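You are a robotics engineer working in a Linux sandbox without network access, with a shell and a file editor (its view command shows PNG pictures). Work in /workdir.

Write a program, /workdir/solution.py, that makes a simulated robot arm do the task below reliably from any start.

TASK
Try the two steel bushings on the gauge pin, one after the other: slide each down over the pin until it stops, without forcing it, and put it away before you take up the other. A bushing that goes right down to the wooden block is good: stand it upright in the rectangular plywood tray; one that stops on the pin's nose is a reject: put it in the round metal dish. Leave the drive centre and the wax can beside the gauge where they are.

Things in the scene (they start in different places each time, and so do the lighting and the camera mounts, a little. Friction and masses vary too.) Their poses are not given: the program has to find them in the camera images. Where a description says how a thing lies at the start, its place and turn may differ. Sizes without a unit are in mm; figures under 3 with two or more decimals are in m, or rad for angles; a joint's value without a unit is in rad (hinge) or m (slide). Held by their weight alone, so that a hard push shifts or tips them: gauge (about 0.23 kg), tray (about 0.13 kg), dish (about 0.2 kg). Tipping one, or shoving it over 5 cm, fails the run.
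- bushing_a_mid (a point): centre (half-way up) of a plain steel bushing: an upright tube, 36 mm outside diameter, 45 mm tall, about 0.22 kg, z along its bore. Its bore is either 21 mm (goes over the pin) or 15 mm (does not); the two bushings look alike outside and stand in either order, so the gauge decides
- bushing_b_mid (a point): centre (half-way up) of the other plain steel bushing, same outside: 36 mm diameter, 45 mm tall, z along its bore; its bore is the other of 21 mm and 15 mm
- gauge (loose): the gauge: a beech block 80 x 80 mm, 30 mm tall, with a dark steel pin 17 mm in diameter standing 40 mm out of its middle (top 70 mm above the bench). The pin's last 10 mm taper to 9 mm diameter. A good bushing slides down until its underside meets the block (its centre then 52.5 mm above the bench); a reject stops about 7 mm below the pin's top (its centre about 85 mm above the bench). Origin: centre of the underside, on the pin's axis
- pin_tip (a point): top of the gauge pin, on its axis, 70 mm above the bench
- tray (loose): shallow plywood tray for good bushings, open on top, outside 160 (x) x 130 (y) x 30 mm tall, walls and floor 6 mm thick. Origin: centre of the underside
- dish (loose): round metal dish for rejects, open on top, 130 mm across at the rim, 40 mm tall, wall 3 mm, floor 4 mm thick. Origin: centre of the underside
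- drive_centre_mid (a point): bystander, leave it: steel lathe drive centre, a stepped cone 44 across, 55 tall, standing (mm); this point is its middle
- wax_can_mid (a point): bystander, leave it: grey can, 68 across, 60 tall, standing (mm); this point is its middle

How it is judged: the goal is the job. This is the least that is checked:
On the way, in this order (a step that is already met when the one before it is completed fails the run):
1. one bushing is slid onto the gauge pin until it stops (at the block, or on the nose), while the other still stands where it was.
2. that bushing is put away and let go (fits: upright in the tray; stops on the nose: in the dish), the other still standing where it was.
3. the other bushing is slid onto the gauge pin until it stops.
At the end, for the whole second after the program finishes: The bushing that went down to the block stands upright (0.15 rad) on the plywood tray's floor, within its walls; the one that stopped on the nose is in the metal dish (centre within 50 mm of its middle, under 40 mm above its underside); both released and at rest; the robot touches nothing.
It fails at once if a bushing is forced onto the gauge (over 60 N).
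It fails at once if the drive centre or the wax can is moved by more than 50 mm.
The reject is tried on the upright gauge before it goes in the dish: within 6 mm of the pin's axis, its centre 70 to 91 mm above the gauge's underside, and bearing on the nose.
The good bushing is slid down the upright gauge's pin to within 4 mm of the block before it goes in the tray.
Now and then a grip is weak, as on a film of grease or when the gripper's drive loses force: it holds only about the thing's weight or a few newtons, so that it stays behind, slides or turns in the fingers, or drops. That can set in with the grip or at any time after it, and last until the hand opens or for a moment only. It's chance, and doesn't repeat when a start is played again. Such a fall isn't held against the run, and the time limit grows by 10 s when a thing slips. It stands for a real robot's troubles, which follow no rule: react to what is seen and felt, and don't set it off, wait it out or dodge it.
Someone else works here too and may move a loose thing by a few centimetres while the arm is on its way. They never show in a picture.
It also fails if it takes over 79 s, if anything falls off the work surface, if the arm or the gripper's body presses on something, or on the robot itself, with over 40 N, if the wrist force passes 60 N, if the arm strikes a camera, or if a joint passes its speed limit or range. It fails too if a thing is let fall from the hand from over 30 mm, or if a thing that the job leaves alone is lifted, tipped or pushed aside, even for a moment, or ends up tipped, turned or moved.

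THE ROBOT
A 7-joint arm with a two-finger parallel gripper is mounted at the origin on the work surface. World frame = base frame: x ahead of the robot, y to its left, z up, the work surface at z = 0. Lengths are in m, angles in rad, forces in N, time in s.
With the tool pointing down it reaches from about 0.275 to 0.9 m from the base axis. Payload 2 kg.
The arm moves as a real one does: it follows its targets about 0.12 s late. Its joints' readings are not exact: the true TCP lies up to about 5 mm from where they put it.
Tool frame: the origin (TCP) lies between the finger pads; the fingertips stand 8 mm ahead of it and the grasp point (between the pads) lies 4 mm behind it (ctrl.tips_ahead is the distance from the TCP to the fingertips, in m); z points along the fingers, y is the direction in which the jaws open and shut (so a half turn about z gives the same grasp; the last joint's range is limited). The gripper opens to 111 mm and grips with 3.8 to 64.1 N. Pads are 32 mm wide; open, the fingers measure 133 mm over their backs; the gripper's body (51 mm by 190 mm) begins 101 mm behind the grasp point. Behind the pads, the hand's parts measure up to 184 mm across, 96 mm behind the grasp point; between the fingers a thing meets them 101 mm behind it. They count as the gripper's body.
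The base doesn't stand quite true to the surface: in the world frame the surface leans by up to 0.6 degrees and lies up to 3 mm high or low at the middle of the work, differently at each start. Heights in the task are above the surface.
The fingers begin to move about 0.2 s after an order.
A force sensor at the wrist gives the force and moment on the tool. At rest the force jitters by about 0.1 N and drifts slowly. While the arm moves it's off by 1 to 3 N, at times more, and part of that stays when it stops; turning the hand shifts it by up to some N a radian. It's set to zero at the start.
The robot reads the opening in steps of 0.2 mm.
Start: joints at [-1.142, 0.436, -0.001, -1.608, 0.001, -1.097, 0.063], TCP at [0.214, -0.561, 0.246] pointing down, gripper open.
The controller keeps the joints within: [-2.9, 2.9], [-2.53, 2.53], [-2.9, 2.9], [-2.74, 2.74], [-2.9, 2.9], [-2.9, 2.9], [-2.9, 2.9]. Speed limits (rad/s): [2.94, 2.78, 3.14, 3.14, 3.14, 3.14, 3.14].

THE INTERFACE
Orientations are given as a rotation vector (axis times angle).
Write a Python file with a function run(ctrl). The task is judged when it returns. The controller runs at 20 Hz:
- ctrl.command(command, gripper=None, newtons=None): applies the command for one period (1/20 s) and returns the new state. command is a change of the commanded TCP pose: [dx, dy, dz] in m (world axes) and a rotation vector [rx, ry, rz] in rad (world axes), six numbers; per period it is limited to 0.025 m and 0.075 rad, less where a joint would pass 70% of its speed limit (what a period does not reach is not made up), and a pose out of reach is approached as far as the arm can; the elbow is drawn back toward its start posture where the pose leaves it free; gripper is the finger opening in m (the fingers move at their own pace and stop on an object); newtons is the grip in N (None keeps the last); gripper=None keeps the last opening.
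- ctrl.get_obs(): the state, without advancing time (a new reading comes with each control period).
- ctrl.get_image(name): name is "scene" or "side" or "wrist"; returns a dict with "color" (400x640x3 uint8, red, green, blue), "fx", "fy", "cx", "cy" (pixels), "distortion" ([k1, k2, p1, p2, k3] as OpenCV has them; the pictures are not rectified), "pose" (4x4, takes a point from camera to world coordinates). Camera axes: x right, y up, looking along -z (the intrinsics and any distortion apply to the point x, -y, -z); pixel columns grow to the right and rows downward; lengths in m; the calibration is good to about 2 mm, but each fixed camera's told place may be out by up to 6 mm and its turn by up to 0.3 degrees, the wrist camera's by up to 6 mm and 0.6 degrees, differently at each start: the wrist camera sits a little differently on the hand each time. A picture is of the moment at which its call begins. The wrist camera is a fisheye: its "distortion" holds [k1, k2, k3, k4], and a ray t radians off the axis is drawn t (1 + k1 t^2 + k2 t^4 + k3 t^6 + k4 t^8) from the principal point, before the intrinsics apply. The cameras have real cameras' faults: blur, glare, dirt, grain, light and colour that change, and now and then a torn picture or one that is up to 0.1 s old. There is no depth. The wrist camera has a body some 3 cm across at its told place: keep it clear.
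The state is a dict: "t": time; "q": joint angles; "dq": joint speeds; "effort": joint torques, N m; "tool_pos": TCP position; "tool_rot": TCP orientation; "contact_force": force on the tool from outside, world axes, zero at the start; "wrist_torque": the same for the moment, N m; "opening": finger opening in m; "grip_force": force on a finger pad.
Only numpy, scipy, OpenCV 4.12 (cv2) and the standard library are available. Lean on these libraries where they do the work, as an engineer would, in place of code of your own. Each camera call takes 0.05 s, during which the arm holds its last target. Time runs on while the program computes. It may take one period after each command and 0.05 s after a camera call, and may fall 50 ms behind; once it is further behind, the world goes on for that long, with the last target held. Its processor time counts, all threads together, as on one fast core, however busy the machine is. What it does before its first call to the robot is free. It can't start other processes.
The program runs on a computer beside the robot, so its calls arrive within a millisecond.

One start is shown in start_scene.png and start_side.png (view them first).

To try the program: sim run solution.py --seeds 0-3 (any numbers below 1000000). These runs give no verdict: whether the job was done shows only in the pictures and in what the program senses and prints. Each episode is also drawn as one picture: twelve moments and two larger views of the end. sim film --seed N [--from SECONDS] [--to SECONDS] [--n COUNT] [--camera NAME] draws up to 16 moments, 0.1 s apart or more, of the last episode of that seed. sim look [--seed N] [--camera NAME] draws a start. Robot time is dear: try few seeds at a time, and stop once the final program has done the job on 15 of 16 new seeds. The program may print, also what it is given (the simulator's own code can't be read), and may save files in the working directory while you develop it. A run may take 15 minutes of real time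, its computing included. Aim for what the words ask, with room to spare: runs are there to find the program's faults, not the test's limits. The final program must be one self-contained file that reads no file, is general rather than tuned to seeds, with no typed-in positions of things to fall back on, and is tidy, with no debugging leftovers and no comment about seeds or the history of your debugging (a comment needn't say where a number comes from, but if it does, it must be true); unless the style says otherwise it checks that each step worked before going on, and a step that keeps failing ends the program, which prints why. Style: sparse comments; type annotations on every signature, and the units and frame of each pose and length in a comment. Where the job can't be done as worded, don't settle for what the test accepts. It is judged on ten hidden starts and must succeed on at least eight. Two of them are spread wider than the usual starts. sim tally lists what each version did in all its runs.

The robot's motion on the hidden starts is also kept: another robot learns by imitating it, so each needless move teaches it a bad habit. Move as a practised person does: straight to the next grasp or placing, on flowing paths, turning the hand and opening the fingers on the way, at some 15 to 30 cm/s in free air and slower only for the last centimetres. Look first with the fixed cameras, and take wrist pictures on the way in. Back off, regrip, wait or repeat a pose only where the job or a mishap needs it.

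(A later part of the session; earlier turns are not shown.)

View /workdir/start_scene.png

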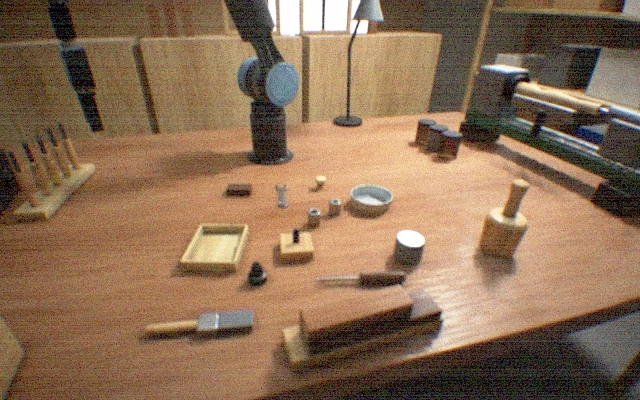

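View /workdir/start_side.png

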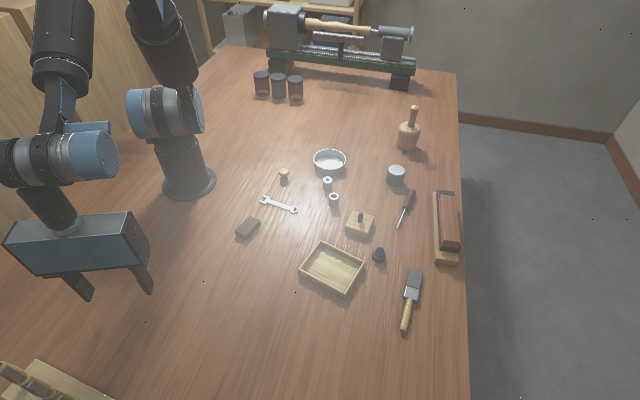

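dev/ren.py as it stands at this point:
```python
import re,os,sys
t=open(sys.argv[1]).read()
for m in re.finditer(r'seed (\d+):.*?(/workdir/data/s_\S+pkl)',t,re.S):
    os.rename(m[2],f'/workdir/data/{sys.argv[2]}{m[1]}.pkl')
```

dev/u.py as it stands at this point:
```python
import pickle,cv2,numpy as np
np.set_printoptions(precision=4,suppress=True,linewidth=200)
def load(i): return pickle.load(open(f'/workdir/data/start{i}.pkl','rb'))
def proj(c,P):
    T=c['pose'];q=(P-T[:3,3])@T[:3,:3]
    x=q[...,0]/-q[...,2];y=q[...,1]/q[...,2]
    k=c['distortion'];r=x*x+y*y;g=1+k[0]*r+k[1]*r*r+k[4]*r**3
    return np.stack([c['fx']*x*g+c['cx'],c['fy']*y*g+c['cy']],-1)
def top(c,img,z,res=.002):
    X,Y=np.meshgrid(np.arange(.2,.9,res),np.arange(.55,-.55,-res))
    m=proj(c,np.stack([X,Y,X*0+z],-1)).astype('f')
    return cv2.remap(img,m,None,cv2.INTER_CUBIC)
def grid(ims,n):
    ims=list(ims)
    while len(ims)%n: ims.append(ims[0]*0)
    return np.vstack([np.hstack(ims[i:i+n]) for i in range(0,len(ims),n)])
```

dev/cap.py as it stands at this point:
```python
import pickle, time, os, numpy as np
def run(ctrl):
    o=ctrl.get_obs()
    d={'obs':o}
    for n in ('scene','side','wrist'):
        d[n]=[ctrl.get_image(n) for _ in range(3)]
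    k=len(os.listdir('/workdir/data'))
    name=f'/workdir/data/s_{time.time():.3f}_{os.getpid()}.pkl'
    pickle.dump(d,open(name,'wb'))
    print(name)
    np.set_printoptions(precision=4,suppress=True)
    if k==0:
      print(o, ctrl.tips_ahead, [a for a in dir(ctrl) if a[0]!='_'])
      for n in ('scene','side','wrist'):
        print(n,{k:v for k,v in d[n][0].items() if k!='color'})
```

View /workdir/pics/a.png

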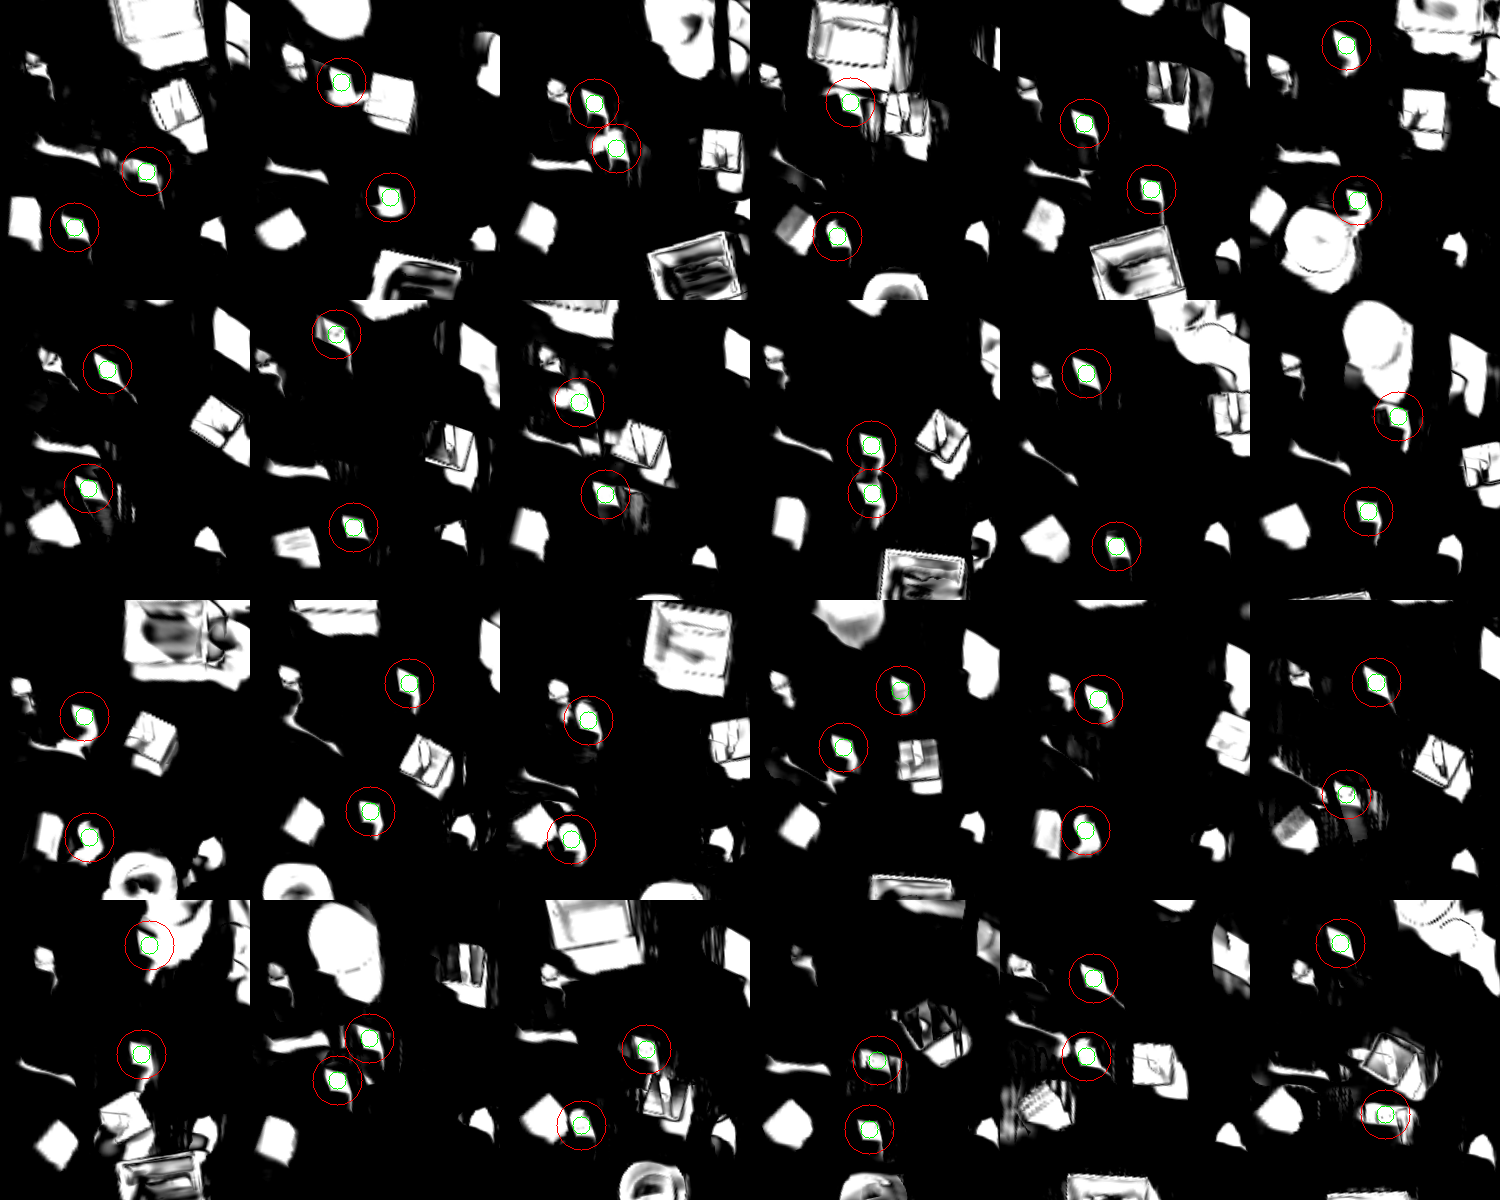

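```bash
cd /workdir; cat > solution.py <<'E'
"""Try two bushings on the gauge pin and sort them into the tray and the dish.

Units are m, rad, N and s. Positions are in the world (robot base) frame unless a comment says
otherwise. Things are found by matching their outlines in the two fixed cameras. The held bushing
is measured in the same pictures as the pin, so camera and arm errors cancel between the two.
"""
from __future__ import annotations

from collections import deque
from collections.abc import Callable, Iterable
from dataclasses import dataclass
from typing import Any

import cv2
import numpy as np
from scipy import ndimage
from scipy.optimize import least_squares
from scipy.spatial.transform import Rotation

Array = np.ndarray
UP = np.array([0.0, 0.0, 1.0])
PERIOD = 0.05  # s

# Sizes, m; heights are above each thing's underside.
BUSHING_RADIUS, BUSHING_HEIGHT = 0.018, 0.045
BLOCK_TOP, NOSE_SEAT, PIN_TOP = 0.030, 0.063, 0.070
TRAY_FLOOR, DISH_FLOOR = 0.006, 0.004
GRIP_HEIGHT = 0.033  # TCP above the held bushing's underside
CARRY_HEIGHT = 0.098  # held bushing's underside above the bench
OPEN, RELEASE = 0.068, 0.056  # finger openings
GRIP_FORCE = 20.0  # N
FAST, NEAR, CREEP = 0.27, 0.10, 0.016  # m/s
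TURN_RATE = 1.0  # rad/s

SEARCH_X, SEARCH_Y, CELL = (0.2, 0.92), (-0.6, 0.6), 0.004  # searched part of the bench, m
EDGE_STEP = 0.004  # m between outline points


class Failure(Exception):
    """The job cannot go on."""


class Mishap(Exception):
    """The bushing is not, or no longer, properly in the hand."""


def turn(yaw: float) -> Array:
    c, s = np.cos(yaw), np.sin(yaw)
    return np.array([[c, -s, 0.0], [s, c, 0.0], [0.0, 0.0, 1.0]])


def bearing(v: Array) -> float:
    return float(np.arctan2(v[1], v[0]))


def flat(v: Array) -> float:
    """Horizontal length of a vector."""
    return float(np.hypot(v[0], v[1]))


def lattice(*axes: Array) -> Array:
    return np.stack(np.meshgrid(*axes, indexing="ij"), -1).reshape(-1, len(axes))


# Outlines. One row per point: position (m, thing's frame, origin on its underside), unit tangent,
# weight, and 1 if the edge is known to be darker on its left. `eye` is the camera in that frame.

def line(a: Array, b: Array, weight: float = 1.0, dark: bool = False) -> Array:
    length = np.linalg.norm(b - a)
    n = max(2, round(length / EDGE_STEP))
    points = a + (np.arange(n)[:, None] + 0.5) / n * (b - a)
    return np.hstack([points, np.tile([*(b - a) / length, weight, dark], (n, 1))])


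def arc(radius: float, z: float, weight: float = 1.0, dark: bool = False,
        facing: Array | None = None) -> Array:
    """A level circle, or its half that faces a point."""
    middle, half = (0.0, np.pi) if facing is None else (bearing(facing), np.pi / 2)
    n = round(2 * half * radius / EDGE_STEP)
    angle = middle + half * ((2 * np.arange(n) + 1) / n - 1)
    c, s, one = np.cos(angle), np.sin(angle), np.ones(n)
    return np.column_stack([radius * c, radius * s, z * one, -s, c, 0 * one, weight * one, dark * one])


def flanks(eye: Array, r0: float, z0: float, r1: float, z1: float, weight: float = 1.0,
           dark: bool = False) -> Array:
    """The two silhouette lines of an upright cylinder or cone."""
    right = np.array([-eye[1], eye[0], 0.0]) / flat(eye)
    return np.vstack([line(z0 * UP + r0 * right, z1 * UP + r1 * right, weight, dark),
                      line(z1 * UP - r1 * right, z0 * UP - r0 * right, weight, dark)])


def corners(hx: float, hy: float, z: float) -> Array:
    return np.array([[hx, hy, z], [-hx, hy, z], [-hx, -hy, z], [hx, -hy, z]])


def rectangle(hx: float, hy: float, z: float, weight: float = 1.0) -> Array:
    c = corners(hx, hy, z)
    return np.vstack([line(c[i - 1], c[i], weight) for i in range(4)])


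def box(eye: Array, hx: float, hy: float, height: float) -> Array:
    c = corners(hx, hy, 0.0)
    front = [eye[1] > hy, eye[0] < -hx, eye[1] < -hy, eye[0] > hx]
    feet = [line(c[i], c[(i + 1) % 4], 0.4) for i in range(4) if front[i]]
    posts = [line(c[i], c[i] + height * UP, 0.7) for i in range(4) if front[i] != front[i - 1]]
    return np.vstack([rectangle(hx, hy, height), *feet, *posts])


def cylinder(eye: Array, radius: float, height: float) -> Array:
    return np.vstack([arc(radius, height), flanks(eye, radius, 0.0, radius, height),
                      arc(radius, 0.0, 0.7, facing=eye)])


def bushing_outline(eye: Array) -> Array:
    return np.vstack([cylinder(eye, BUSHING_RADIUS, BUSHING_HEIGHT),
                      arc(0.009, BUSHING_HEIGHT, 1.5, dark=True)])


def gauge_outline(eye: Array) -> Array:
    return np.vstack([box(eye, 0.04, 0.04, BLOCK_TOP),
                      flanks(eye, 0.0085, BLOCK_TOP, 0.0085, 0.06, 5.0, dark=True),
                      flanks(eye, 0.0085, 0.06, 0.0045, PIN_TOP, 2.0, dark=True),
                      arc(0.0085, BLOCK_TOP, 2.0, dark=True, facing=eye)])


def tray_outline(eye: Array) -> Array:
    return np.vstack([box(eye, 0.08, 0.065, 0.03), rectangle(0.074, 0.059, 0.03, 0.5)])


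def dish_outline(eye: Array) -> Array:
    return arc(0.064, 0.04)


def can_outline(eye: Array) -> Array:
    return cylinder(eye, 0.034, 0.06)


@dataclass(frozen=True)
class Shape:
    name: str
    outline: Callable[[Array], Array]
    rim: float  # height of the top edge, m
    half: tuple[float, float]  # half sizes of the footprint's straight part, m
    radius: float  # rounding added to that footprint, m
    yaws: tuple[float, ...] = (0.0,)  # turns to try, rad


BUSHING = Shape("bushing", bushing_outline, BUSHING_HEIGHT, (0, 0), BUSHING_RADIUS)
GAUGE = Shape("gauge", gauge_outline, BLOCK_TOP, (0.04, 0.04), 0, tuple(np.arange(9) * np.pi / 18))
TRAY = Shape("tray", tray_outline, 0.03, (0.08, 0.065), 0, tuple(np.arange(24) * np.pi / 24))
DISH = Shape("dish", dish_outline, 0.04, (0, 0), 0.065)
CAN = Shape("wax can", can_outline, 0.06, (0, 0), 0.034)


@dataclass(eq=False)
class Thing:
    shape: Shape
    pos: Array  # centre of the underside, m, world frame as the cameras see it
    yaw: float = 0.0
    quality: float = 0.0  # outline match: about 1 when good, about 0 on bare bench

    def gap(self, points: Array) -> Array:
        """Horizontal distance (m) from the footprint to world points, negative inside."""
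        local = np.abs((points - self.pos) @ turn(self.yaw))[..., :2] - self.shape.half
        outside = np.linalg.norm(np.maximum(local, 0), axis=-1)
        return outside + np.minimum(local.max(-1), 0) - self.shape.radius


@dataclass
class Hand:
    pos: Array  # TCP, m, world
    rot: Array  # tool frame to world
    opening: float  # m

    def hides(self, points: Array, eye: Array) -> Array:
        """Which world points lie behind the fingers, the gripper's body or the wrist."""
        w = self.opening / 2 + 0.0055
        middles = np.array([[0, w, -0.05], [0, -w, -0.05], [0, 0, -0.155], [0, 0, -0.38]])  # m, tool
        halves = np.array([[0.019, 0.005, 0.061]] * 2 + [[0.032, 0.1, 0.056], [0.05, 0.05, 0.18]])
        start = ((points - self.pos) @ self.rot)[:, None] - middles
        ray = ((eye - points) @ self.rot)[:, None] + 1e-9
        a, b = (-halves - start) / ray, (halves - start) / ray
        return (np.maximum(np.minimum(a, b).max(-1), 0) < np.maximum(a, b).min(-1)).any(1)


class Camera:
    def __init__(self, shot: dict[str, Any]) -> None:
        self.focal = np.array([shot["fx"], shot["fy"]])
        self.centre = np.array([shot["cx"], shot["cy"]])
        self.radial = np.asarray(shot["distortion"])[[0, 1, 4]]
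        self.rot, self.eye = shot["pose"][:3, :3], shot["pose"][:3, 3]  # camera to world; m

    def corrected(self, error: Array) -> tuple[Array, Array]:
        """The pose after a shift (m) and a turn (rotation vector), both in world axes."""
        return cv2.Rodrigues(error[3:])[0] @ self.rot, self.eye + error[:3]

    def project(self, points: Array, error: Array | None = None) -> Array:
        """Pixels of world points."""
        rot, eye = (self.rot, self.eye) if error is None else self.corrected(error)
        local = (points - eye) @ rot
        xy = local[..., :2] / local[..., 2:] * (-1, 1)
        r2 = (xy ** 2).sum(-1, keepdims=True)
        k1, k2, k3 = self.radial
        return xy * (1 + r2 * (k1 + r2 * (k2 + r2 * k3))) * self.focal + self.centre


def colours(picture: Array) -> Array:
    """Smoothed Lab colours with the hue stressed."""
    lab = cv2.cvtColor(picture, cv2.COLOR_RGB2Lab).astype(np.float32)
    lab[..., 1:] = 3.0 * cv2.GaussianBlur(lab[..., 1:], (0, 0), 0.8)
    return cv2.GaussianBlur(lab, (0, 0), 0.6)


def edge_field(lab: Array) -> Array:
    """Per pixel, relative to local contrast: the edge's doubled angle and the brightness slope."""
    gx = cv2.Sobel(lab, cv2.CV_32F, 1, 0, scale=0.125)
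    gy = cv2.Sobel(lab, cv2.CV_32F, 0, 1, scale=0.125)
    xx, xy, yy = (cv2.transform(p, np.ones((1, 3))) for p in (gx * gx, gx * gy, gy * gy))
    contrast = np.sqrt(cv2.GaussianBlur(xx + yy, (0, 0), 3.0) + 9.0)
    scale = contrast * np.sqrt(xx + yy + 1e-3)
    return cv2.merge([(xx - yy) / scale, 2 * xy / scale, gx[..., 0] / contrast, gy[..., 0] / contrast])


def template(pixels: Array, tangents: Array, weights: Array, dark: Array) -> Array:
    """Kernel that scores an edge field against outline points given about the kernel's middle."""
    normal = np.arctan2(tangents[:, 0], -tangents[:, 1])
    values = weights[:, None] * np.column_stack([(1 - dark) * np.cos(2 * normal), (1 - dark) * np.sin(2 * normal),
                                                 dark * np.cos(normal), dark * np.sin(normal)])
    half = np.ceil(np.abs(pixels).max(0)).astype(int) + 1
    kernel = np.zeros((2 * half[1] + 1, 2 * half[0] + 1, 4), np.float32)
    for step in ((0, 0), (0, 1), (1, 0), (1, 1)):
        cell = np.floor(pixels).astype(int) + step
        share = np.prod(1 - np.abs(cell - pixels), axis=1)
        np.add.at(kernel, tuple((cell + half).T[::-1]), values * share[:, None])
    return kernel


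def window(image: Array, middle: Array, half: Array) -> Array:
    """The pixels within `half` (columns, rows) of `middle`, the border repeated where needed."""
    cols, rows = (np.arange(m - h, m + h + 1) for m, h in zip(middle, half))
    return image.take(rows, 0, mode="clip").take(cols, 1, mode="clip")


@dataclass
class View:
    camera: Camera
    picture: Array

    def scores(self, thing: Thing, reach: int, hand: Hand | None) -> tuple[Array, float]:
        """Outline match for every shift of up to `reach` pixels, and the share of it in sight."""
        rot = turn(thing.yaw)
        edges = thing.shape.outline((self.camera.eye - thing.pos) @ rot)
        points = edges[:, :3] @ rot.T + thing.pos
        pixels = self.camera.project(points)
        tangents = self.camera.project(points + 1e-3 * edges[:, 3:6] @ rot.T) - pixels
        weights = edges[:, 6] * np.linalg.norm(tangents, axis=1)
        weights /= weights.sum()
        if hand is not None:
            weights[hand.hides(points, self.camera.eye)] = 0
        middle = np.round(pixels.mean(0)).astype(int)
        kernel = template(pixels - middle, tangents, weights, edges[:, 7])
        pad = 6
        half = np.array(kernel.shape[1::-1]) // 2 + reach + pad
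        field = edge_field(colours(window(self.picture, middle, half)))[pad:-pad, pad:-pad]
        return cv2.matchTemplate(field, kernel, cv2.TM_CCORR), float(weights.sum())

    def best_pixel(self, thing: Thing, reach: int) -> tuple[Array, float]:
        """Where this camera alone sees the centre of the thing's rim, and how well."""
        scores, _ = self.scores(thing, reach, None)
        fine = np.arange(-0.6, 0.61, 0.1)
        cells = np.unravel_index(scores.argmax(), scores.shape) + lattice(fine, fine)
        values = ndimage.map_coordinates(scores, cells.T, mode="nearest")
        rim = self.camera.project(thing.pos + thing.shape.rim * UP)
        return rim + cells[values.argmax()][::-1] - reach, float(values.max())

    def from_above(self, image: Array, height: float) -> Array:
        """The image laid out on the search area at a height (m): rows along y, columns along x."""
        x, y = np.meshgrid(np.arange(*SEARCH_X, CELL), np.arange(*SEARCH_Y, CELL))
        pixels = self.camera.project(np.dstack([x, y, np.full_like(x, height)])).astype(np.float32)
        return cv2.remap(image, pixels, None, cv2.INTER_LINEAR, borderMode=cv2.BORDER_REPLICATE)


def locate(views: list[View], guess: Thing, across: float, heights: tuple[float, float] = (0.0, 0.0),
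           hand: Hand | None = None) -> Thing:
    """Best match in all views within `across` (m) sideways and `heights` (m) up of the guess."""
    span = max(across * 1.5, *np.abs(heights)) + 0.006
    maps = []
    for view in views:
        reach = int(span * view.camera.focal[0] / np.linalg.norm(view.camera.eye - guess.pos)) + 2
        maps.append((view.camera, reach, *view.scores(guess, reach, hand)))
    rim = guess.pos + guess.shape.rim * UP

    def best(shifts: Array, order: int) -> tuple[Array, float]:
        total = sum(ndimage.map_coordinates(
            scores, (camera.project(rim + shifts) - camera.project(rim) + reach).T[::-1], order=order)
            for camera, reach, scores, _ in maps)
        return shifts[total.argmax()], float(total.max())

    coarse, fine = np.arange(-across, across + 1e-6, 0.0015), np.linspace(-0.0015, 0.0015, 13)
    shift, _ = best(lattice(coarse, coarse, np.arange(heights[0], heights[1] + 1e-6, 0.0015)), 1)
    shift, score = best(shift + lattice(fine, fine, fine if heights[1] > heights[0] else np.zeros(1)), 3)
    in_sight = sum(share for *_, share in maps)
    return Thing(guess.shape, guess.pos + shift, guess.yaw, score / max(in_sight, 0.6))


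def candidates(views: list[View], shape: Shape, count: int) -> list[Thing]:
    """Likely places of a shape anywhere on the bench, judged by its rim alone."""
    edges = shape.outline(np.array([1.0, 0.0, 1.0]))
    edges = edges[np.isclose(edges[:, 2], shape.rim)]
    fields = [edge_field(view.from_above(colours(view.picture), shape.rim)) for view in views]
    maps = []
    for yaw in shape.yaws:
        rot = turn(yaw)[:2].T
        kernel = template(edges[:, :3] @ rot / CELL, -edges[:, 3:6] @ rot, edges[:, 6], edges[:, 7])
        rows, cols = np.array(kernel.shape[:2]) // 2
        scene, side = (cv2.matchTemplate(cv2.copyMakeBorder(f, rows, rows, cols, cols, cv2.BORDER_CONSTANT),
                                         kernel, cv2.TM_CCORR) for f in fields)
        maps.append(side + cv2.dilate(scene, np.ones((7, 9))))  # allows for the cameras' disagreement
    best = np.max(maps, axis=0)
    peaks = sorted(np.argwhere(best == cv2.dilate(best, np.ones((11, 11)))), key=lambda p: -best[tuple(p)])
    return [Thing(shape, np.array([SEARCH_X[0] + c * CELL, SEARCH_Y[0] + r * CELL, 0.0]),
                  shape.yaws[int(np.argmax([m[r, c] for m in maps]))]) for r, c in peaks[:count]]


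def refine_yaw(thing: Thing, rate: Callable[[Thing], float]) -> None:
    if len(thing.shape.yaws) > 1:
        steps = np.array([-0.1, 0.0, 0.1])
        a, b, _ = np.polyfit(steps, [rate(Thing(thing.shape, thing.pos, thing.yaw + s)) for s in steps], 2)
        thing.yaw += float(np.clip(-b / (2 * min(a, -1e-6)), -0.15, 0.15))


class Bench:
    """What the fixed cameras know of the bench and the things on it."""

    def __init__(self, views: list[View]) -> None:
        self.cameras = [view.camera for view in views]
        self.plane = np.zeros(3)  # bench height (m) at the origin, and its slopes along x and y
        self.things: list[Thing] = []
        for shape in (GAUGE, TRAY, DISH, CAN):
            self.things.append(self.find_large(views, shape))
        self.gauge, self.tray, self.dish, _ = self.things
        self.calibrate(views)
        spots = [t for t in self.search(views, BUSHING) if all(o.gap(t.pos) > 0.01 for o in self.things)]
        self.bushings = spots[:2]
        self.things += self.bushings
        if len(spots) < 2 or min(t.quality for t in (self.gauge, self.tray, self.dish, *self.bushings)) < 0.5:
            raise Failure("cannot find the gauge, the tray, the dish and two bushings")
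        self.clutter = self.clutter_map(views)

    @staticmethod
    def find_large(views: list[View], shape: Shape) -> Thing:
        def rate(thing: Thing) -> float:
            return float(np.mean([view.best_pixel(thing, 5)[1] for view in views]))

        thing = max(candidates(views, shape, 2), key=rate)
        refine_yaw(thing, rate)
        thing.quality = rate(thing)
        return thing

    def height(self, pos: Array) -> Array:
        return self.plane[0] + pos[..., :2] @ self.plane[1:]

    def calibrate(self, views: list[View]) -> None:
        """Adjust the camera poses, the bench plane and the things' places until the views agree."""
        seen = np.array([[view.best_pixel(t, 5)[0] for t in self.things] for view in views])
        rims = np.array([t.shape.rim for t in self.things])
        start = np.array([t.pos[:2] for t in self.things])
        middle = start.mean(0)
        spread = np.array(([0.003] * 3 + [0.0025] * 3) * 2 + [0.002, 0.005, 0.005])  # m and rad

        def misfit(x: Array) -> Array:
            xy = x[15:].reshape(-1, 2)
            points = np.column_stack([xy, x[12] + (xy - middle) @ x[13:15] + rims])
            pixels = [c.project(points, e) for c, e in zip(self.cameras, x[:12].reshape(2, 6))]
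            return np.r_[(pixels - seen).ravel() / 0.3, x[:15] / spread]

        x = least_squares(misfit, np.r_[np.zeros(15), start.ravel()], x_scale=0.003, loss="soft_l1", f_scale=2).x
        for camera, error in zip(self.cameras, x[:12].reshape(2, 6)):
            camera.rot, camera.eye = camera.corrected(error)
        self.plane = np.r_[x[12] - middle @ x[13:15], x[13:15]]
        for thing, xy in zip(self.things, x[15:].reshape(-1, 2)):
            thing.pos = np.r_[xy, self.height(xy)]

    def search(self, views: list[View], shape: Shape, hand: Hand | None = None) -> list[Thing]:
        """Matches of a shape standing on the bench, the best first."""
        found = []
        for guess in candidates(views, shape, 8):
            guess.pos[2] = self.height(guess.pos)
            found.append(locate(views, guess, 0.009, (-0.0015, 0.0015), hand))
        return sorted(found, key=lambda t: -t.quality)

    def clutter_map(self, views: list[View]) -> Array:
        """0 to 1 over the search area: something but a bushing stands up to fingertip height."""
        layers = []
        for view in views:
            odd = np.linalg.norm(colours(view.picture) - colours(cv2.medianBlur(view.picture, 41)), axis=2)
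            odd = view.from_above(odd, 0.025)
            layers.append(np.clip(odd / (2 * np.median(odd) + 10) - 0.5, 0, 1))
        clutter = np.minimum(*layers)
        for bushing in self.bushings:
            cell = (bushing.pos[:2] - (SEARCH_X[0], SEARCH_Y[0])) / CELL
            cv2.circle(clutter, tuple(int(round(c)) for c in cell), round(0.036 / CELL), 0, -1)
        return clutter

    def crowding(self, points: Array, ignore: Thing) -> float:
        """A cost for bringing the fingers down on these world points."""
        cells = ((points[:, :2] - (SEARCH_X[0], SEARCH_Y[0])) / CELL).T[::-1]
        gap = min(np.abs(t.gap(points)).min() if t in (self.tray, self.dish) else t.gap(points).min()
                  for t in self.things if t is not ignore)
        return float(ndimage.map_coordinates(self.clutter, cells, order=1).mean() + max(0, 1 - gap / 0.012))

    def track(self, views: list[View], thing: Thing, hand: Hand) -> bool:
        """Follow a thing that may have been shifted; False if it is not seen."""
        found = locate(views, thing, 0.055, hand=hand)
        if flat(found.pos - thing.pos) > 0.004:
            found.pos[2] += self.height(found.pos) - self.height(thing.pos)
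            refine_yaw(found, lambda t: locate(views, t, 0.0045, hand=hand).quality)
            found = locate(views, found, 0.0045, hand=hand)
            overlaps = any(t.gap(found.pos) < 0 for t in self.things if t is not thing and t.shape is thing.shape)
            if overlaps or found.quality < 0.75 * thing.quality:
                found = locate(views, thing, 0.003, hand=hand)
        if found.quality < 0.55 * thing.quality:
            return False
        thing.pos, thing.yaw = found.pos, found.yaw
        return True

    def viewing_yaw(self, pos: Array) -> float:
        """The hand's turn at which both cameras see a bushing between the fingers."""
        scene, side = (bearing(camera.eye - pos) for camera in self.cameras)
        return side + 0.28 * (scene - side)


@dataclass
class Leg:
    pos: Array  # TCP, m, world
    yaw: float  # bearing of the tool's x axis
    speed: float  # m/s
    pitch: float = 0.0  # lean of the hand about the jaws' axis


def tool_rotation(yaw: float, pitch: float) -> Rotation:
    return Rotation.from_euler("ZYX", [yaw, pitch, np.pi])


class Arm:
    """Follows a route of straight legs; a moving average rounds its corners and speed changes."""

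    BLEND = np.hanning(11)[1:-1] / np.hanning(11).sum()

    def __init__(self, ctrl: Any) -> None:
        self.ctrl = ctrl
        self.state = ctrl.get_obs()
        rot = Rotation.from_rotvec(self.state["tool_rot"])
        self.target, self.target_rot = np.array(self.state["tool_pos"]), rot  # m, world
        pose = np.r_[self.target, bearing(rot.as_matrix()[:, 0]), 0.0]  # x, y, z, yaw, pitch
        self.trail = deque([pose] * len(self.BLEND), maxlen=len(self.BLEND))
        self.route: list[Leg] = []
        self.opening: float | None = None
        self.holding = False

    @property
    def pos(self) -> Array:
        return np.array(self.state["tool_pos"])

    @property
    def yaw(self) -> float:
        return float(self.trail[-1][3])

    @property
    def force(self) -> Array:
        return np.array(self.state["contact_force"])

    @property
    def hand(self) -> Hand:
        return Hand(self.pos, Rotation.from_rotvec(self.state["tool_rot"]).as_matrix(), self.state["opening"])

    @property
    def moving(self) -> bool:
        return bool(self.route) or not np.allclose(self.trail[0], self.trail[-1], atol=1e-5)

    def plan(self, *legs: Leg) -> None:
        if not self.moving:
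            self.state = self.ctrl.get_obs()
        self.route = list(legs)

    def advance(self) -> None:
        pose, time = self.trail[-1], PERIOD
        while self.route and time > 0:
            leg = self.route[0]
            rest = np.r_[leg.pos, leg.yaw, leg.pitch] - pose
            needed = max(np.linalg.norm(rest[:3]) / leg.speed, np.linalg.norm(rest[3:]) / TURN_RATE, 1e-6)
            pose = pose + rest * min(1.0, time / needed)
            if needed <= time:
                self.route.pop(0)
            time -= needed
        self.trail.append(pose)

    def tick(self) -> None:
        """One control period; makes up for a period spent on a picture."""
        for _ in range(2 if self.ctrl.get_obs()["t"] - self.state["t"] > PERIOD / 2 else 1):
            self.advance()
        pose = self.BLEND @ np.array(self.trail)
        shift = pose[:3] - self.target
        shift *= min(1.0, 0.022 / max(np.linalg.norm(shift), 1e-9))
        spin = (tool_rotation(*pose[3:]) * self.target_rot.inv()).as_rotvec()
        spin *= min(1.0, 0.07 / max(np.linalg.norm(spin), 1e-9))
        self.target, self.target_rot = self.target + shift, Rotation.from_rotvec(spin) * self.target_rot
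        self.state = self.ctrl.command(np.r_[shift, spin], gripper=self.opening, newtons=GRIP_FORCE)
        if self.holding and self.state["opening"] < 1.5 * BUSHING_RADIUS:
            self.holding = False
            raise Mishap("the bushing slipped out of the fingers")

    def run(self, until: Callable[[], bool] = lambda: False) -> None:
        while self.moving and not until():
            self.tick()

    def wait(self, periods: int) -> None:
        for _ in range(periods):
            self.tick()

    def halt(self) -> None:
        """Stop at the present height, giving up the lead that the target has on the arm."""
        pose = self.BLEND @ np.array(self.trail)
        pose[2] = self.pos[2]
        self.route = []
        self.trail.extend([pose] * len(self.trail))


class Job:
    def __init__(self, ctrl: Any) -> None:
        self.ctrl = ctrl
        self.bench = self.survey()
        self.arm = Arm(ctrl)
        self.offset = -GRIP_HEIGHT * UP  # held bushing's underside as seen, less the TCP as read; m
        self.bias = np.zeros(3)  # the TCP as seen, less the TCP as read, as far as known; m

    def say(self, text: str) -> None:
        print(f"{self.ctrl.get_obs()['t']:5.1f} s  {text}")

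    def survey(self) -> Bench:
        for attempts_left in (2, 1, 0):
            views = []
            for name in ("scene", "side"):
                shots = [self.ctrl.get_image(name) for _ in range(3)]
                picture = np.median([shot["color"] for shot in shots], axis=0).astype(np.uint8)
                views.append(View(Camera(shots[0]), picture))
            try:
                return Bench(views)
            except Failure:
                if not attempts_left:
                    raise

    def look(self) -> tuple[list[View], Hand]:
        """A picture from each fixed camera, taken without stopping, and the hand between the two."""
        views, places = [], []
        for name, camera in zip(("scene", "side"), self.bench.cameras):
            places.append(self.arm.pos)
            views.append(View(camera, self.ctrl.get_image(name)["color"]))
            hand = self.arm.hand
            self.arm.tick()
        hand.pos = np.mean(places, axis=0)
        return views, hand

    def see_held(self, views: list[View], hand: Hand, across: float = 0.012,
                 heights: tuple[float, float] = (-0.021, 0.009)) -> Thing:
        """The bushing in the fingers, sought about where it was last seen in them."""
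        found = Thing(BUSHING, hand.pos + self.offset)
        for reach in ((across, heights), (0.003, (-0.003, 0.003))):
            fingers = Hand(np.r_[found.pos[:2], hand.pos[2]], hand.rot, hand.opening)
            found = locate(views, found, *reach, fingers)
        return found

    def grasp_yaw(self, bushing: Thing) -> float:
        wanted = self.bench.viewing_yaw(self.bench.gauge.pos)
        side = np.linspace(OPEN / 2 - 0.002, OPEN / 2 + 0.016, 5)
        fingers = lattice(np.linspace(-0.02, 0.02, 9), np.r_[side, -side], np.zeros(1))  # m, tool
        yaws = [yaw for yaw in wanted + np.radians(np.arange(-80, 101, 10))
                if abs(yaw - bearing(bushing.pos)) < 2.4]  # within the last joint's range
        return min(yaws, key=lambda yaw: 0.15 * abs(yaw - wanted)
                   + self.bench.crowding(fingers @ turn(yaw).T + bushing.pos, bushing))

    def departure(self, goal: Array, height: float) -> list[Leg]:
        """Legs that rise to a TCP height (m above the bench) and lean into the way to the goal."""
        start, yaw = self.arm.trail[-1][:3], self.arm.yaw
        rise = self.bench.height(start) + height - start[2]
        way = flat(goal - start)
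        if rise < 0.005 or way < 0.005:
            return []
        lean = (goal - start) * (1, 1, 0) * min(0.012 / way, 0.3)
        return [Leg(start + max(rise - 0.015, 0) * UP, yaw, 0.17), Leg(start + rise * UP + lean, yaw, 0.22)]

    def approach(self, thing: Thing, legs: Callable[[], list[Leg]], height: float,
                 watch: Iterable[Thing] = ()) -> tuple[list[View], Hand]:
        """Travel along `legs`, which end near a thing, and bend the way if the thing was shifted.

        Returns the last pictures, with the final leg under way.
        """
        arm = self.arm
        route = legs()
        arm.plan(*self.departure(route[0].pos, height), *route)
        arm.run(lambda: len(arm.route) <= len(route) and flat(arm.pos - route[0].pos) < 0.16)
        early = flat(arm.pos - route[0].pos) > 0.09
        for _ in range(6):
            if not early:
                arm.run(lambda: len(arm.route) <= 1)
            views, hand = self.look()
            before = thing.pos
            seen = self.bench.track(views, thing, hand)
            shifted = flat(thing.pos - before) > 0.004
            for other in watch:
                was = other.pos
                self.bench.track(views, other, hand)
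                shifted |= flat(other.pos - was) > 0.008 and other.gap(thing.pos) < 0.07
            if shifted:
                self.say(f"something was moved at the {thing.shape.name}")
            route = legs()
            if seen and not shifted and not early:
                arm.plan(route[-1])
                return views, hand
            arm.plan(*(route if len(arm.route) >= len(route) or not seen else route[-2:]))
            early = False
        raise Failure(f"lost sight of the {thing.shape.name}")

    def pick(self, bushing: Thing) -> None:
        arm, bench = self.arm, self.bench
        yaws: dict[tuple[float, ...], float] = {}

        def legs() -> list[Leg]:
            grip = bushing.pos - self.bias + GRIP_HEIGHT * UP
            yaw = yaws.setdefault(tuple(np.round(grip, 2)), self.grasp_yaw(bushing))
            above = np.r_[grip[:2], max(grip[2] + 0.05, bench.height(grip) + 0.115)]
            return [Leg(above, yaw, FAST), Leg(grip + 0.04 * UP, yaw, 0.15), Leg(grip, yaw, NEAR)]

        arm.opening = OPEN
        near = [t for t in bench.things if t is not bushing and t.gap(bushing.pos) < 0.11]
        self.approach(bushing, legs, 0.115, near)
        goal = arm.route[-1].pos
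        arm.run(lambda: arm.pos[2] - goal[2] < 0.012)
        self.close()
        self.offset = bushing.pos - arm.pos

    def close(self) -> None:
        arm = self.arm
        arm.opening = 0.0
        for _ in range(20):
            arm.tick()
            if arm.state["grip_force"] > 0.7 * GRIP_FORCE:
                break
        if abs(arm.state["opening"] - 2 * BUSHING_RADIUS) > 0.004:
            raise Mishap("the fingers did not close on the bushing")
        if arm.state["grip_force"] < 0.7 * GRIP_FORCE:
            raise Mishap("the grip is weak")
        arm.holding = True

    def release(self, opening: float = RELEASE) -> None:
        arm = self.arm
        arm.holding, arm.opening = False, opening
        for _ in range(20):
            arm.tick()
            if arm.state["opening"] > 2 * BUSHING_RADIUS + 0.003:
                return
        raise Failure("the fingers do not open")

    def lower(self, steer: Callable[[float], None] = lambda load: None) -> tuple[Array, Array]:
        """Go on down the route until the bushing is borne; returns the contact's force and moment."""
        arm = self.arm

        def wrench() -> Array:
            return np.r_[arm.force, arm.state["wrist_torque"]]

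        free = [wrench()]
        while arm.moving:
            arm.tick()
            load = wrench() - np.median(free[-12:], axis=0)
            if load[2] > 6.0:
                route, touched = arm.route, arm.pos[2]
                arm.halt()
                arm.wait(2)
                if touched - arm.pos[2] < 0.0004 or not route:
                    return load[:3], load[3:]
                arm.plan(*route)
            elif load[2] < 1.5:
                free.append(wrench())
            steer(load[2])
        return np.zeros(3), np.zeros(3)

    def try_on_gauge(self) -> bool:
        """Slide the held bushing down the pin; True if it reaches the block."""
        arm, gauge = self.arm, self.bench.gauge
        yaw = self.bench.viewing_yaw(gauge.pos)
        nudge = np.zeros(3)

        def leg(height: float, speed: float) -> Leg:
            return Leg(gauge.pos + nudge + height * UP - self.offset, yaw, speed)

        def depth() -> float:
            return float(gauge.pos[2] + PIN_TOP - arm.pos[2] - self.offset[2])

        past_nose = False

        def steer(load: float) -> None:
            nonlocal past_nose
            if not past_nose and depth() > 0.0105:
                if load < 2.0:
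                    past_nose = True
                    arm.plan(leg(BLOCK_TOP + 0.006, 0.06), leg(BLOCK_TOP - 0.006, CREEP))
                elif depth() > 0.014:
                    arm.halt()

        self.approach(gauge, lambda: [leg(CARRY_HEIGHT, 0.24), leg(CARRY_HEIGHT - 0.002, 0.03), leg(PIN_TOP + 0.018, 0.03)],
                      CARRY_HEIGHT - self.offset[2])
        for _ in range(5):
            self.align(yaw)
            past_nose = False
            arm.plan(leg(PIN_TOP + 0.009, 0.04), leg(PIN_TOP + 0.004, 0.04), leg(BLOCK_TOP, CREEP))
            arm.run(lambda: depth() > -0.008)
            force, moment = self.lower(steer)
            felt = PIN_TOP - depth()
            views, hand = self.look()
            held = self.see_held(views, hand, 0.004, (-0.036, 0.021))
            rel = held.pos - gauge.pos
            self.say(f"stopped at {felt * 1e3:.1f} seen {np.round(rel * 1e3, 1)} q {held.quality:.2f} F {force.round(1)} M {moment.round(2)}")
            if abs(rel[2] - felt) > 0.004:
                raise Mishap("the bushing slid in the fingers")
            height = (rel[2] + felt) / 2
            if force[2] > 0 and abs(height - BLOCK_TOP) < 0.004:
                self.offset[2] = gauge.pos[2] + BLOCK_TOP - arm.pos[2]
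                return True
            if force[2] > 0 and abs(height - NOSE_SEAT) < 0.0035:
                return False
            self.say("the bushing missed the pin")
            lever = 0.25  # m from the force sensor down to the bushing's underside
            towards = np.array([-moment[1] - lever * force[0], moment[0] - lever * force[1], 0.0])
            nudge += 0.003 * towards / max(flat(towards), 1e-6)
            arm.plan(Leg(arm.pos + (depth() + 0.018) * UP, yaw, 0.06))
            arm.run()
        raise Failure("the bushing will not go onto the pin")

    def align(self, yaw: float) -> None:
        """Measure the held bushing and the pin together, twice in agreement."""
        arm, gauge = self.arm, self.bench.gauge
        offsets: list[Array] = []
        for _ in range(8):
            views, hand = self.look()
            before = gauge.pos
            seen = self.bench.track(views, gauge, hand)
            held = self.see_held(views, hand)
            self.say(f"gauge {np.round(gauge.pos * 1e3, 1)} {seen} held {np.round((held.pos - hand.pos) * 1e3, 1)} q {held.quality:.2f} v {np.round((arm.pos - hand.pos) * 1e3, 1)}")
            if flat(gauge.pos - before) > 0.004:
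                arm.plan(Leg(gauge.pos + (PIN_TOP + 0.018) * UP - self.offset, yaw, NEAR))
                arm.run()
            elif seen and held.quality > 0.35:
                offsets.append(held.pos - hand.pos)
                gauge.pos = (gauge.pos + before) / 2
                if len(offsets) > 1 and np.linalg.norm(offsets[-1] - offsets[-2]) < 0.002:
                    self.offset = np.mean(offsets[-2:], axis=0)
                    jaws = hand.rot[:, 1]
                    self.bias = jaws * (jaws @ self.offset)
                    return
        raise Mishap("the bushing is not seen steady in the fingers")

    def put_away(self, bushing: Thing, good: bool) -> None:
        arm = self.arm
        place, floor = (self.bench.tray, TRAY_FLOOR) if good else (self.bench.dish, DISH_FLOOR)
        yaw = arm.yaw

        def leg(height: float, speed: float) -> Leg:
            return Leg(place.pos + height * UP - self.offset, yaw, speed)

        self.approach(place, lambda: [leg(CARRY_HEIGHT, FAST), leg(0.065, 0.15), leg(0.04, NEAR)],
                      CARRY_HEIGHT - self.offset[2])
        arm.plan(leg(floor + 0.009, NEAR), leg(floor - 0.012, 0.02))
        arm.run(lambda: arm.pos[2] + self.offset[2] - place.pos[2] < floor + 0.01)
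        force, _ = self.lower()
        bushing.pos = arm.pos + self.offset
        self.say(f"set down {(bushing.pos[2] - place.pos[2] - floor) * 1e3:.1f} F {force.round(1)}")
        self.release()

    def sort(self, bushing: Thing) -> None:
        self.pick(bushing)
        good = self.try_on_gauge()
        self.say("good: it went down to the block" if good else "reject: it stopped on the nose")
        self.put_away(bushing, good)

    def run(self) -> None:
        arm = self.arm
        for bushing in sorted(self.bench.bushings, key=lambda t: flat(t.pos - arm.pos)):
            self.sort(bushing)
        arm.plan(Leg(arm.pos + 0.07 * UP, arm.yaw, 0.17))
        arm.run()


def run(ctrl: Any) -> None:
    cv2.setNumThreads(1)
    try:
        Job(ctrl).run()
    except (Failure, Mishap) as failure:
        print(f"Stopped: {failure}")
E
cat > dev/rec_tail.py <<'E'

_run = run
def run(ctrl):
    import pickle, time, os, traceback
    log=[];ims=[]
    class P:
        tips_ahead=ctrl.tips_ahead
        def get_obs(s): return ctrl.get_obs()
        def command(s,c,**k):
            o=ctrl.command(c,**k);log.append((np.array(c),k,o));return o
        def get_image(s,n):
            o=ctrl.get_obs();im=ctrl.get_image(n);ims.append((n,o,im));return im
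    try: _run(P())
    except Exception: traceback.print_exc(file=__import__('sys').stdout)
    finally:
        name=f'/workdir/data/s_{time.time():.3f}_{os.getpid()}.pkl'
        pickle.dump((log,ims),open(name,'wb'));print(name)
E
cat > dev/go.sh <<'E'
#!/bin/bash
cd /workdir; cat solution.py $2 dev/rec_tail.py > dev/rec.py
sim run dev/rec.py --seeds $1 > cap.log; python3 dev/ren.py cap.log run; grep -v 'data/s_\|  printed:' cap.log | sed 's/(forces smoothed.*limit)//'
E
chmod +x dev/go.sh
cat > dev/t4.py <<'E'
import sys;sys.path.insert(0,'/workdir')
from u import *
from solution import *
import time
cv2.setNumThreads(1)
for s in range(24):
    d=load(s);t=time.process_time()
    V=[View(Camera(d[n][0]),np.median([c['color'] for c in d[n]],0).astype('u1')) for n in ('scene','side')]
    b=Bench(V);t=time.process_time()-t
    r=b.search(V,BUSHING)
    t2=time.process_time();[b.track(V,x,None) for x in b.things];t2=time.process_time()-t2
    print(s,round(t,2),round(t2,3),[round(x.quality,2) for x in b.things],[(round(x.quality,2),x.pos[:2].round(2)) for x in r[2:4]])
E
OMP_NUM_THREADS=1 OPENBLAS_NUM_THREADS=1 python3 dev/t4.py
```

```text
0 2.09 0.085 [1.22, 1.12, 1.49, 1.31, 0.92, 0.83] [(0.49, array([ 0.68, -0.16])), (0.33, array([0.39, 0.11]))]
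1 2.03 0.074 [1.09, 1.08, 1.29, 0.96, 0.91, 0.7] [(0.44, array([ 0.72, -0.18])), (0.35, array([0.34, 0.18]))]
2 1.91 0.078 [1.22, 1.14, 1.35, 1.16, 0.84, 0.82] [(0.52, array([ 0.74, -0.12])), (0.35, array([0.37, 0.11]))]
3 2.01 0.073 [1.14, 1.02, 1.41, 1.25, 0.96, 0.88] [(0.51, array([ 0.7 , -0.17])), (0.39, array([0.29, 0.15]))]
4 1.94 0.077 [1.15, 1.05, 1.26, 1.23, 0.94, 0.86] [(0.51, array([ 0.71, -0.2 ])), (0.3, array([0.55, 0.39]))]
5 1.98 0.086 [1.11, 0.99, 1.4, 1.13, 0.89, 0.83] [(0.52, array([ 0.66, -0.19])), (0.35, array([0.31, 0.16]))]
6 1.77 0.07 [1.22, 1.05, 1.47, 1.25, 0.97, 0.76] [(0.56, array([ 0.67, -0.18])), (0.3, array([0.86, 0.52]))]
7 1.73 0.069 [1.22, 1.09, 1.44, 1.28, 0.93, 0.7] [(0.49, array([ 0.66, -0.17])), (0.31, array([0.55, 0.43]))]
8 1.75 0.072 [1.16, 1.23, 1.45, 1.31, 0.89, 0.83] [(0.51, array([ 0.66, -0.21])), (0.31, array([0.46, 0.37]))]
9 1.8 0.072 [1.17, 1.08, 1.24, 1.13, 0.97, 0.87] [(0.47, array([ 0.72, -0.16])), (0.32, array([0.3 , 0.18]))]
10 1.76 0.073 [1.15, 1.07, 1.31, 1.24, 0.98, 0.95] [(0.48, array([ 0.68, -0.17])), (0.34, array([0.43, 0.1 ]))]
11 1.76 0.075 [1.23, 1.07, 1.35, 1.16, 0.94, 0.84] [(0.52, array([ 0.65, -0.19])), (0.27, array([0.52, 0.22]))]
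12 1.77 0.075 [1.13, 1.04, 1.53, 0.98, 0.9, 0.7] [(0.56, array([ 0.67, -0.2 ])), (0.31, array([0.67, 0.28]))]
13 1.75 0.069 [1.21, 0.99, 1.42, 1.15, 0.87, 0.85] [(0.53, array([ 0.67, -0.15])), (0.35, array([0.33, 0.14]))]
14 1.97 0.086 [1.18, 1.0, 1.4, 1.08, 0.88, 0.85] [(0.55, array([ 0.69, -0.18])), (0.4, array([0.37, 0.11]))]
15 1.94 0.072 [1.16, 1.01, 1.25, 1.14, 0.94, 0.86] [(0.54, array([ 0.69, -0.15])), (0.38, array([0.32, 0.13]))]
16 2.0 0.08 [1.23, 1.09, 1.34, 1.19, 0.86, 0.85] [(0.54, array([ 0.67, -0.18])), (0.38, array([0.5 , 0.42]))]
17 1.83 0.075 [1.21, 1.18, 1.4, 1.29, 0.99, 0.85] [(0.51, array([ 0.68, -0.23])), (0.39, array([0.62, 0.43]))]
18 2.06 0.074 [1.18, 1.11, 1.3, 1.12, 1.03, 0.77] [(0.53, array([ 0.66, -0.15])), (0.24, array([0.63, 0.3 ]))]
19 2.02 0.082 [1.16, 1.09, 1.38, 1.32, 0.93, 0.86] [(0.52, array([ 0.71, -0.14])), (0.34, array([ 0.5 , -0.07]))]
20 1.91 0.079 [1.17, 1.05, 1.42, 1.26, 0.92, 0.89] [(0.48, array([ 0.7 , -0.16])), (0.41, array([ 0.37, -0.15]))]
21 1.97 0.079 [1.05, 1.05, 1.21, 1.05, 0.9, 0.89] [(0.48, array([ 0.72, -0.16])), (0.29, array([0.66, 0.4 ]))]
22 1.91 0.081 [1.24, 1.05, 1.51, 1.15, 0.9, 0.88] [(0.56, array([ 0.71, -0.17])), (0.33, array([0.29, 0.17]))]
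23 1.76 0.06 [1.15, 1.08, 1.36, 1.33, 0.9, 0.87] [(0.5, array([ 0.71, -0.2 ])), (0.3, array([0.45, 0.12]))]
```

```bash
cd /workdir; python3 - <<'E'
s=open('solution.py').read()
a=s.index("    fields = [edge_field(view.from_above"); b=s.index("        maps.append(side + cv2.dilate")
s=s[:a]+'''    fields = [edge_field(view.from_above(colours(view.picture), shape.rim)) for view in views]
    size = fields[0].shape[:2]
    spectra = fft.rfft2(np.moveaxis(fields, -1, 1))
    maps = []
    for yaw in shape.yaws:
        rot = turn(yaw)[:2].T
        kernel = template(edges[:, :3] @ rot / CELL, -edges[:, 3:6] @ rot, edges[:, 6], edges[:, 7])
        product = (spectra * fft.rfft2(np.moveaxis(kernel, -1, 0), size).conj()).sum(1)
        scene, side = np.roll(fft.irfft2(product, size), np.array(kernel.shape[:2]) // 2, (1, 2))
'''+s[b:]
s=s.replace("from scipy import ndimage","from scipy import fft, ndimage")
s=s.replace('''    return np.vstack([cylinder(eye, BUSHING_RADIUS, BUSHING_HEIGHT),
''','''    bright_lip = arc(BUSHING_RADIUS, BUSHING_HEIGHT, dark=True, facing=eye) * (1, 1, 1, -1, -1, -1, 1, 1)
    return np.vstack([cylinder(eye, BUSHING_RADIUS, BUSHING_HEIGHT), bright_lip,
''')
open('solution.py','w').write(s)
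E
OMP_NUM_THREADS=1 OPENBLAS_NUM_THREADS=1 python3 dev/t4.py
```

```text
0 0.96 0.083 [1.22, 1.12, 1.49, 1.31, 0.93, 0.85] [(0.45, array([0.32, 0.17])), (0.31, array([0.74, 0.23]))]
1 0.76 0.084 [1.09, 1.08, 1.29, 0.96, 0.87, 0.65] [(0.43, array([0.34, 0.18])), (0.34, array([ 0.63, -0.35]))]
2 0.76 0.082 [1.22, 1.14, 1.35, 1.16, 0.86, 0.82] [(0.47, array([0.37, 0.11])), (0.26, array([ 0.67, -0.02]))]
3 0.7 0.077 [1.14, 1.02, 1.41, 1.25, 0.96, 0.92] [(0.52, array([0.29, 0.15])), (0.28, array([0.78, 0.19]))]
4 0.71 0.071 [1.15, 1.05, 1.26, 1.23, 0.95, 0.84] [(0.45, array([0.31, 0.12])), (0.28, array([0.75, 0.24]))]
5 0.73 0.073 [1.11, 0.99, 1.4, 1.13, 0.86, 0.8] [(0.41, array([0.31, 0.16])), (0.27, array([0.75, 0.18]))]
6 0.71 0.075 [1.22, 1.05, 1.47, 1.25, 0.97, 0.8] [(0.42, array([0.35, 0.17])), (0.33, array([0.71, 0.22]))]
7 0.73 0.073 [1.22, 1.09, 1.44, 1.28, 0.95, 0.71] [(0.42, array([0.28, 0.17])), (0.3, array([0.72, 0.2 ]))]
8 0.7 0.071 [1.16, 1.23, 1.45, 1.31, 0.93, 0.85] [(0.45, array([0.35, 0.18])), (0.31, array([ 0.4 , -0.02]))]
9 0.73 0.071 [1.17, 1.08, 1.24, 1.13, 0.97, 0.89] [(0.44, array([0.3 , 0.18])), (0.33, array([ 0.8 , -0.31]))]
10 0.72 0.075 [1.15, 1.07, 1.31, 1.24, 0.97, 0.97] [(0.51, array([0.34, 0.15])), (0.28, array([ 0.89, -0.24]))]
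11 0.74 0.06 [1.23, 1.07, 1.35, 1.16, 0.95, 0.87] [(0.44, array([0.34, 0.17])), (0.28, array([ 0.89, -0.3 ]))]
12 0.67 0.072 [1.13, 1.04, 1.53, 0.98, 0.91, 0.7] [(0.34, array([0.3 , 0.12])), (0.33, array([0.68, 0.18]))]
13 0.76 0.08 [1.21, 0.99, 1.42, 1.15, 0.89, 0.88] [(0.46, array([0.33, 0.14])), (0.32, array([0.76, 0.21]))]
14 0.7 0.078 [1.18, 1.0, 1.4, 1.08, 0.9, 0.84] [(0.48, array([0.37, 0.11])), (0.28, array([0.89, 0.31]))]
15 0.73 0.078 [1.16, 1.01, 1.25, 1.14, 0.91, 0.88] [(0.51, array([0.32, 0.13])), (0.36, array([0.72, 0.19]))]
16 0.7 0.08 [1.23, 1.09, 1.34, 1.19, 0.85, 0.81] [(0.46, array([0.37, 0.13])), (0.33, array([0.75, 0.17]))]
17 0.71 0.08 [1.21, 1.18, 1.4, 1.29, 0.99, 0.86] [(0.48, array([0.35, 0.15])), (0.27, array([0.62, 0.35]))]
18 0.75 0.078 [1.18, 1.11, 1.3, 1.12, 0.98, 0.79] [(0.35, array([0.34, 0.18])), (0.31, array([ 0.88, -0.33]))]
19 0.74 0.08 [1.16, 1.09, 1.38, 1.32, 0.92, 0.89] [(0.42, array([0.31, 0.15])), (0.21, array([ 0.88, -0.3 ]))]
20 0.75 0.075 [1.17, 1.05, 1.42, 1.26, 0.94, 0.94] [(0.51, array([0.35, 0.15])), (0.28, array([ 0.56, -0.12]))]
21 0.76 0.08 [1.05, 1.05, 1.21, 1.05, 0.9, 0.88] [(0.46, array([0.35, 0.19])), (0.31, array([ 0.54, -0.33]))]
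22 0.69 0.08 [1.24, 1.05, 1.51, 1.15, 0.95, 0.92] [(0.48, array([0.29, 0.17])), (0.28, array([ 0.86, -0.27]))]
23 1.37 0.126 [1.15, 1.08, 1.36, 1.33, 0.92, 0.89] [(0.41, array([0.36, 0.15])), (0.26, array([ 0.4 , -0.07]))]
```

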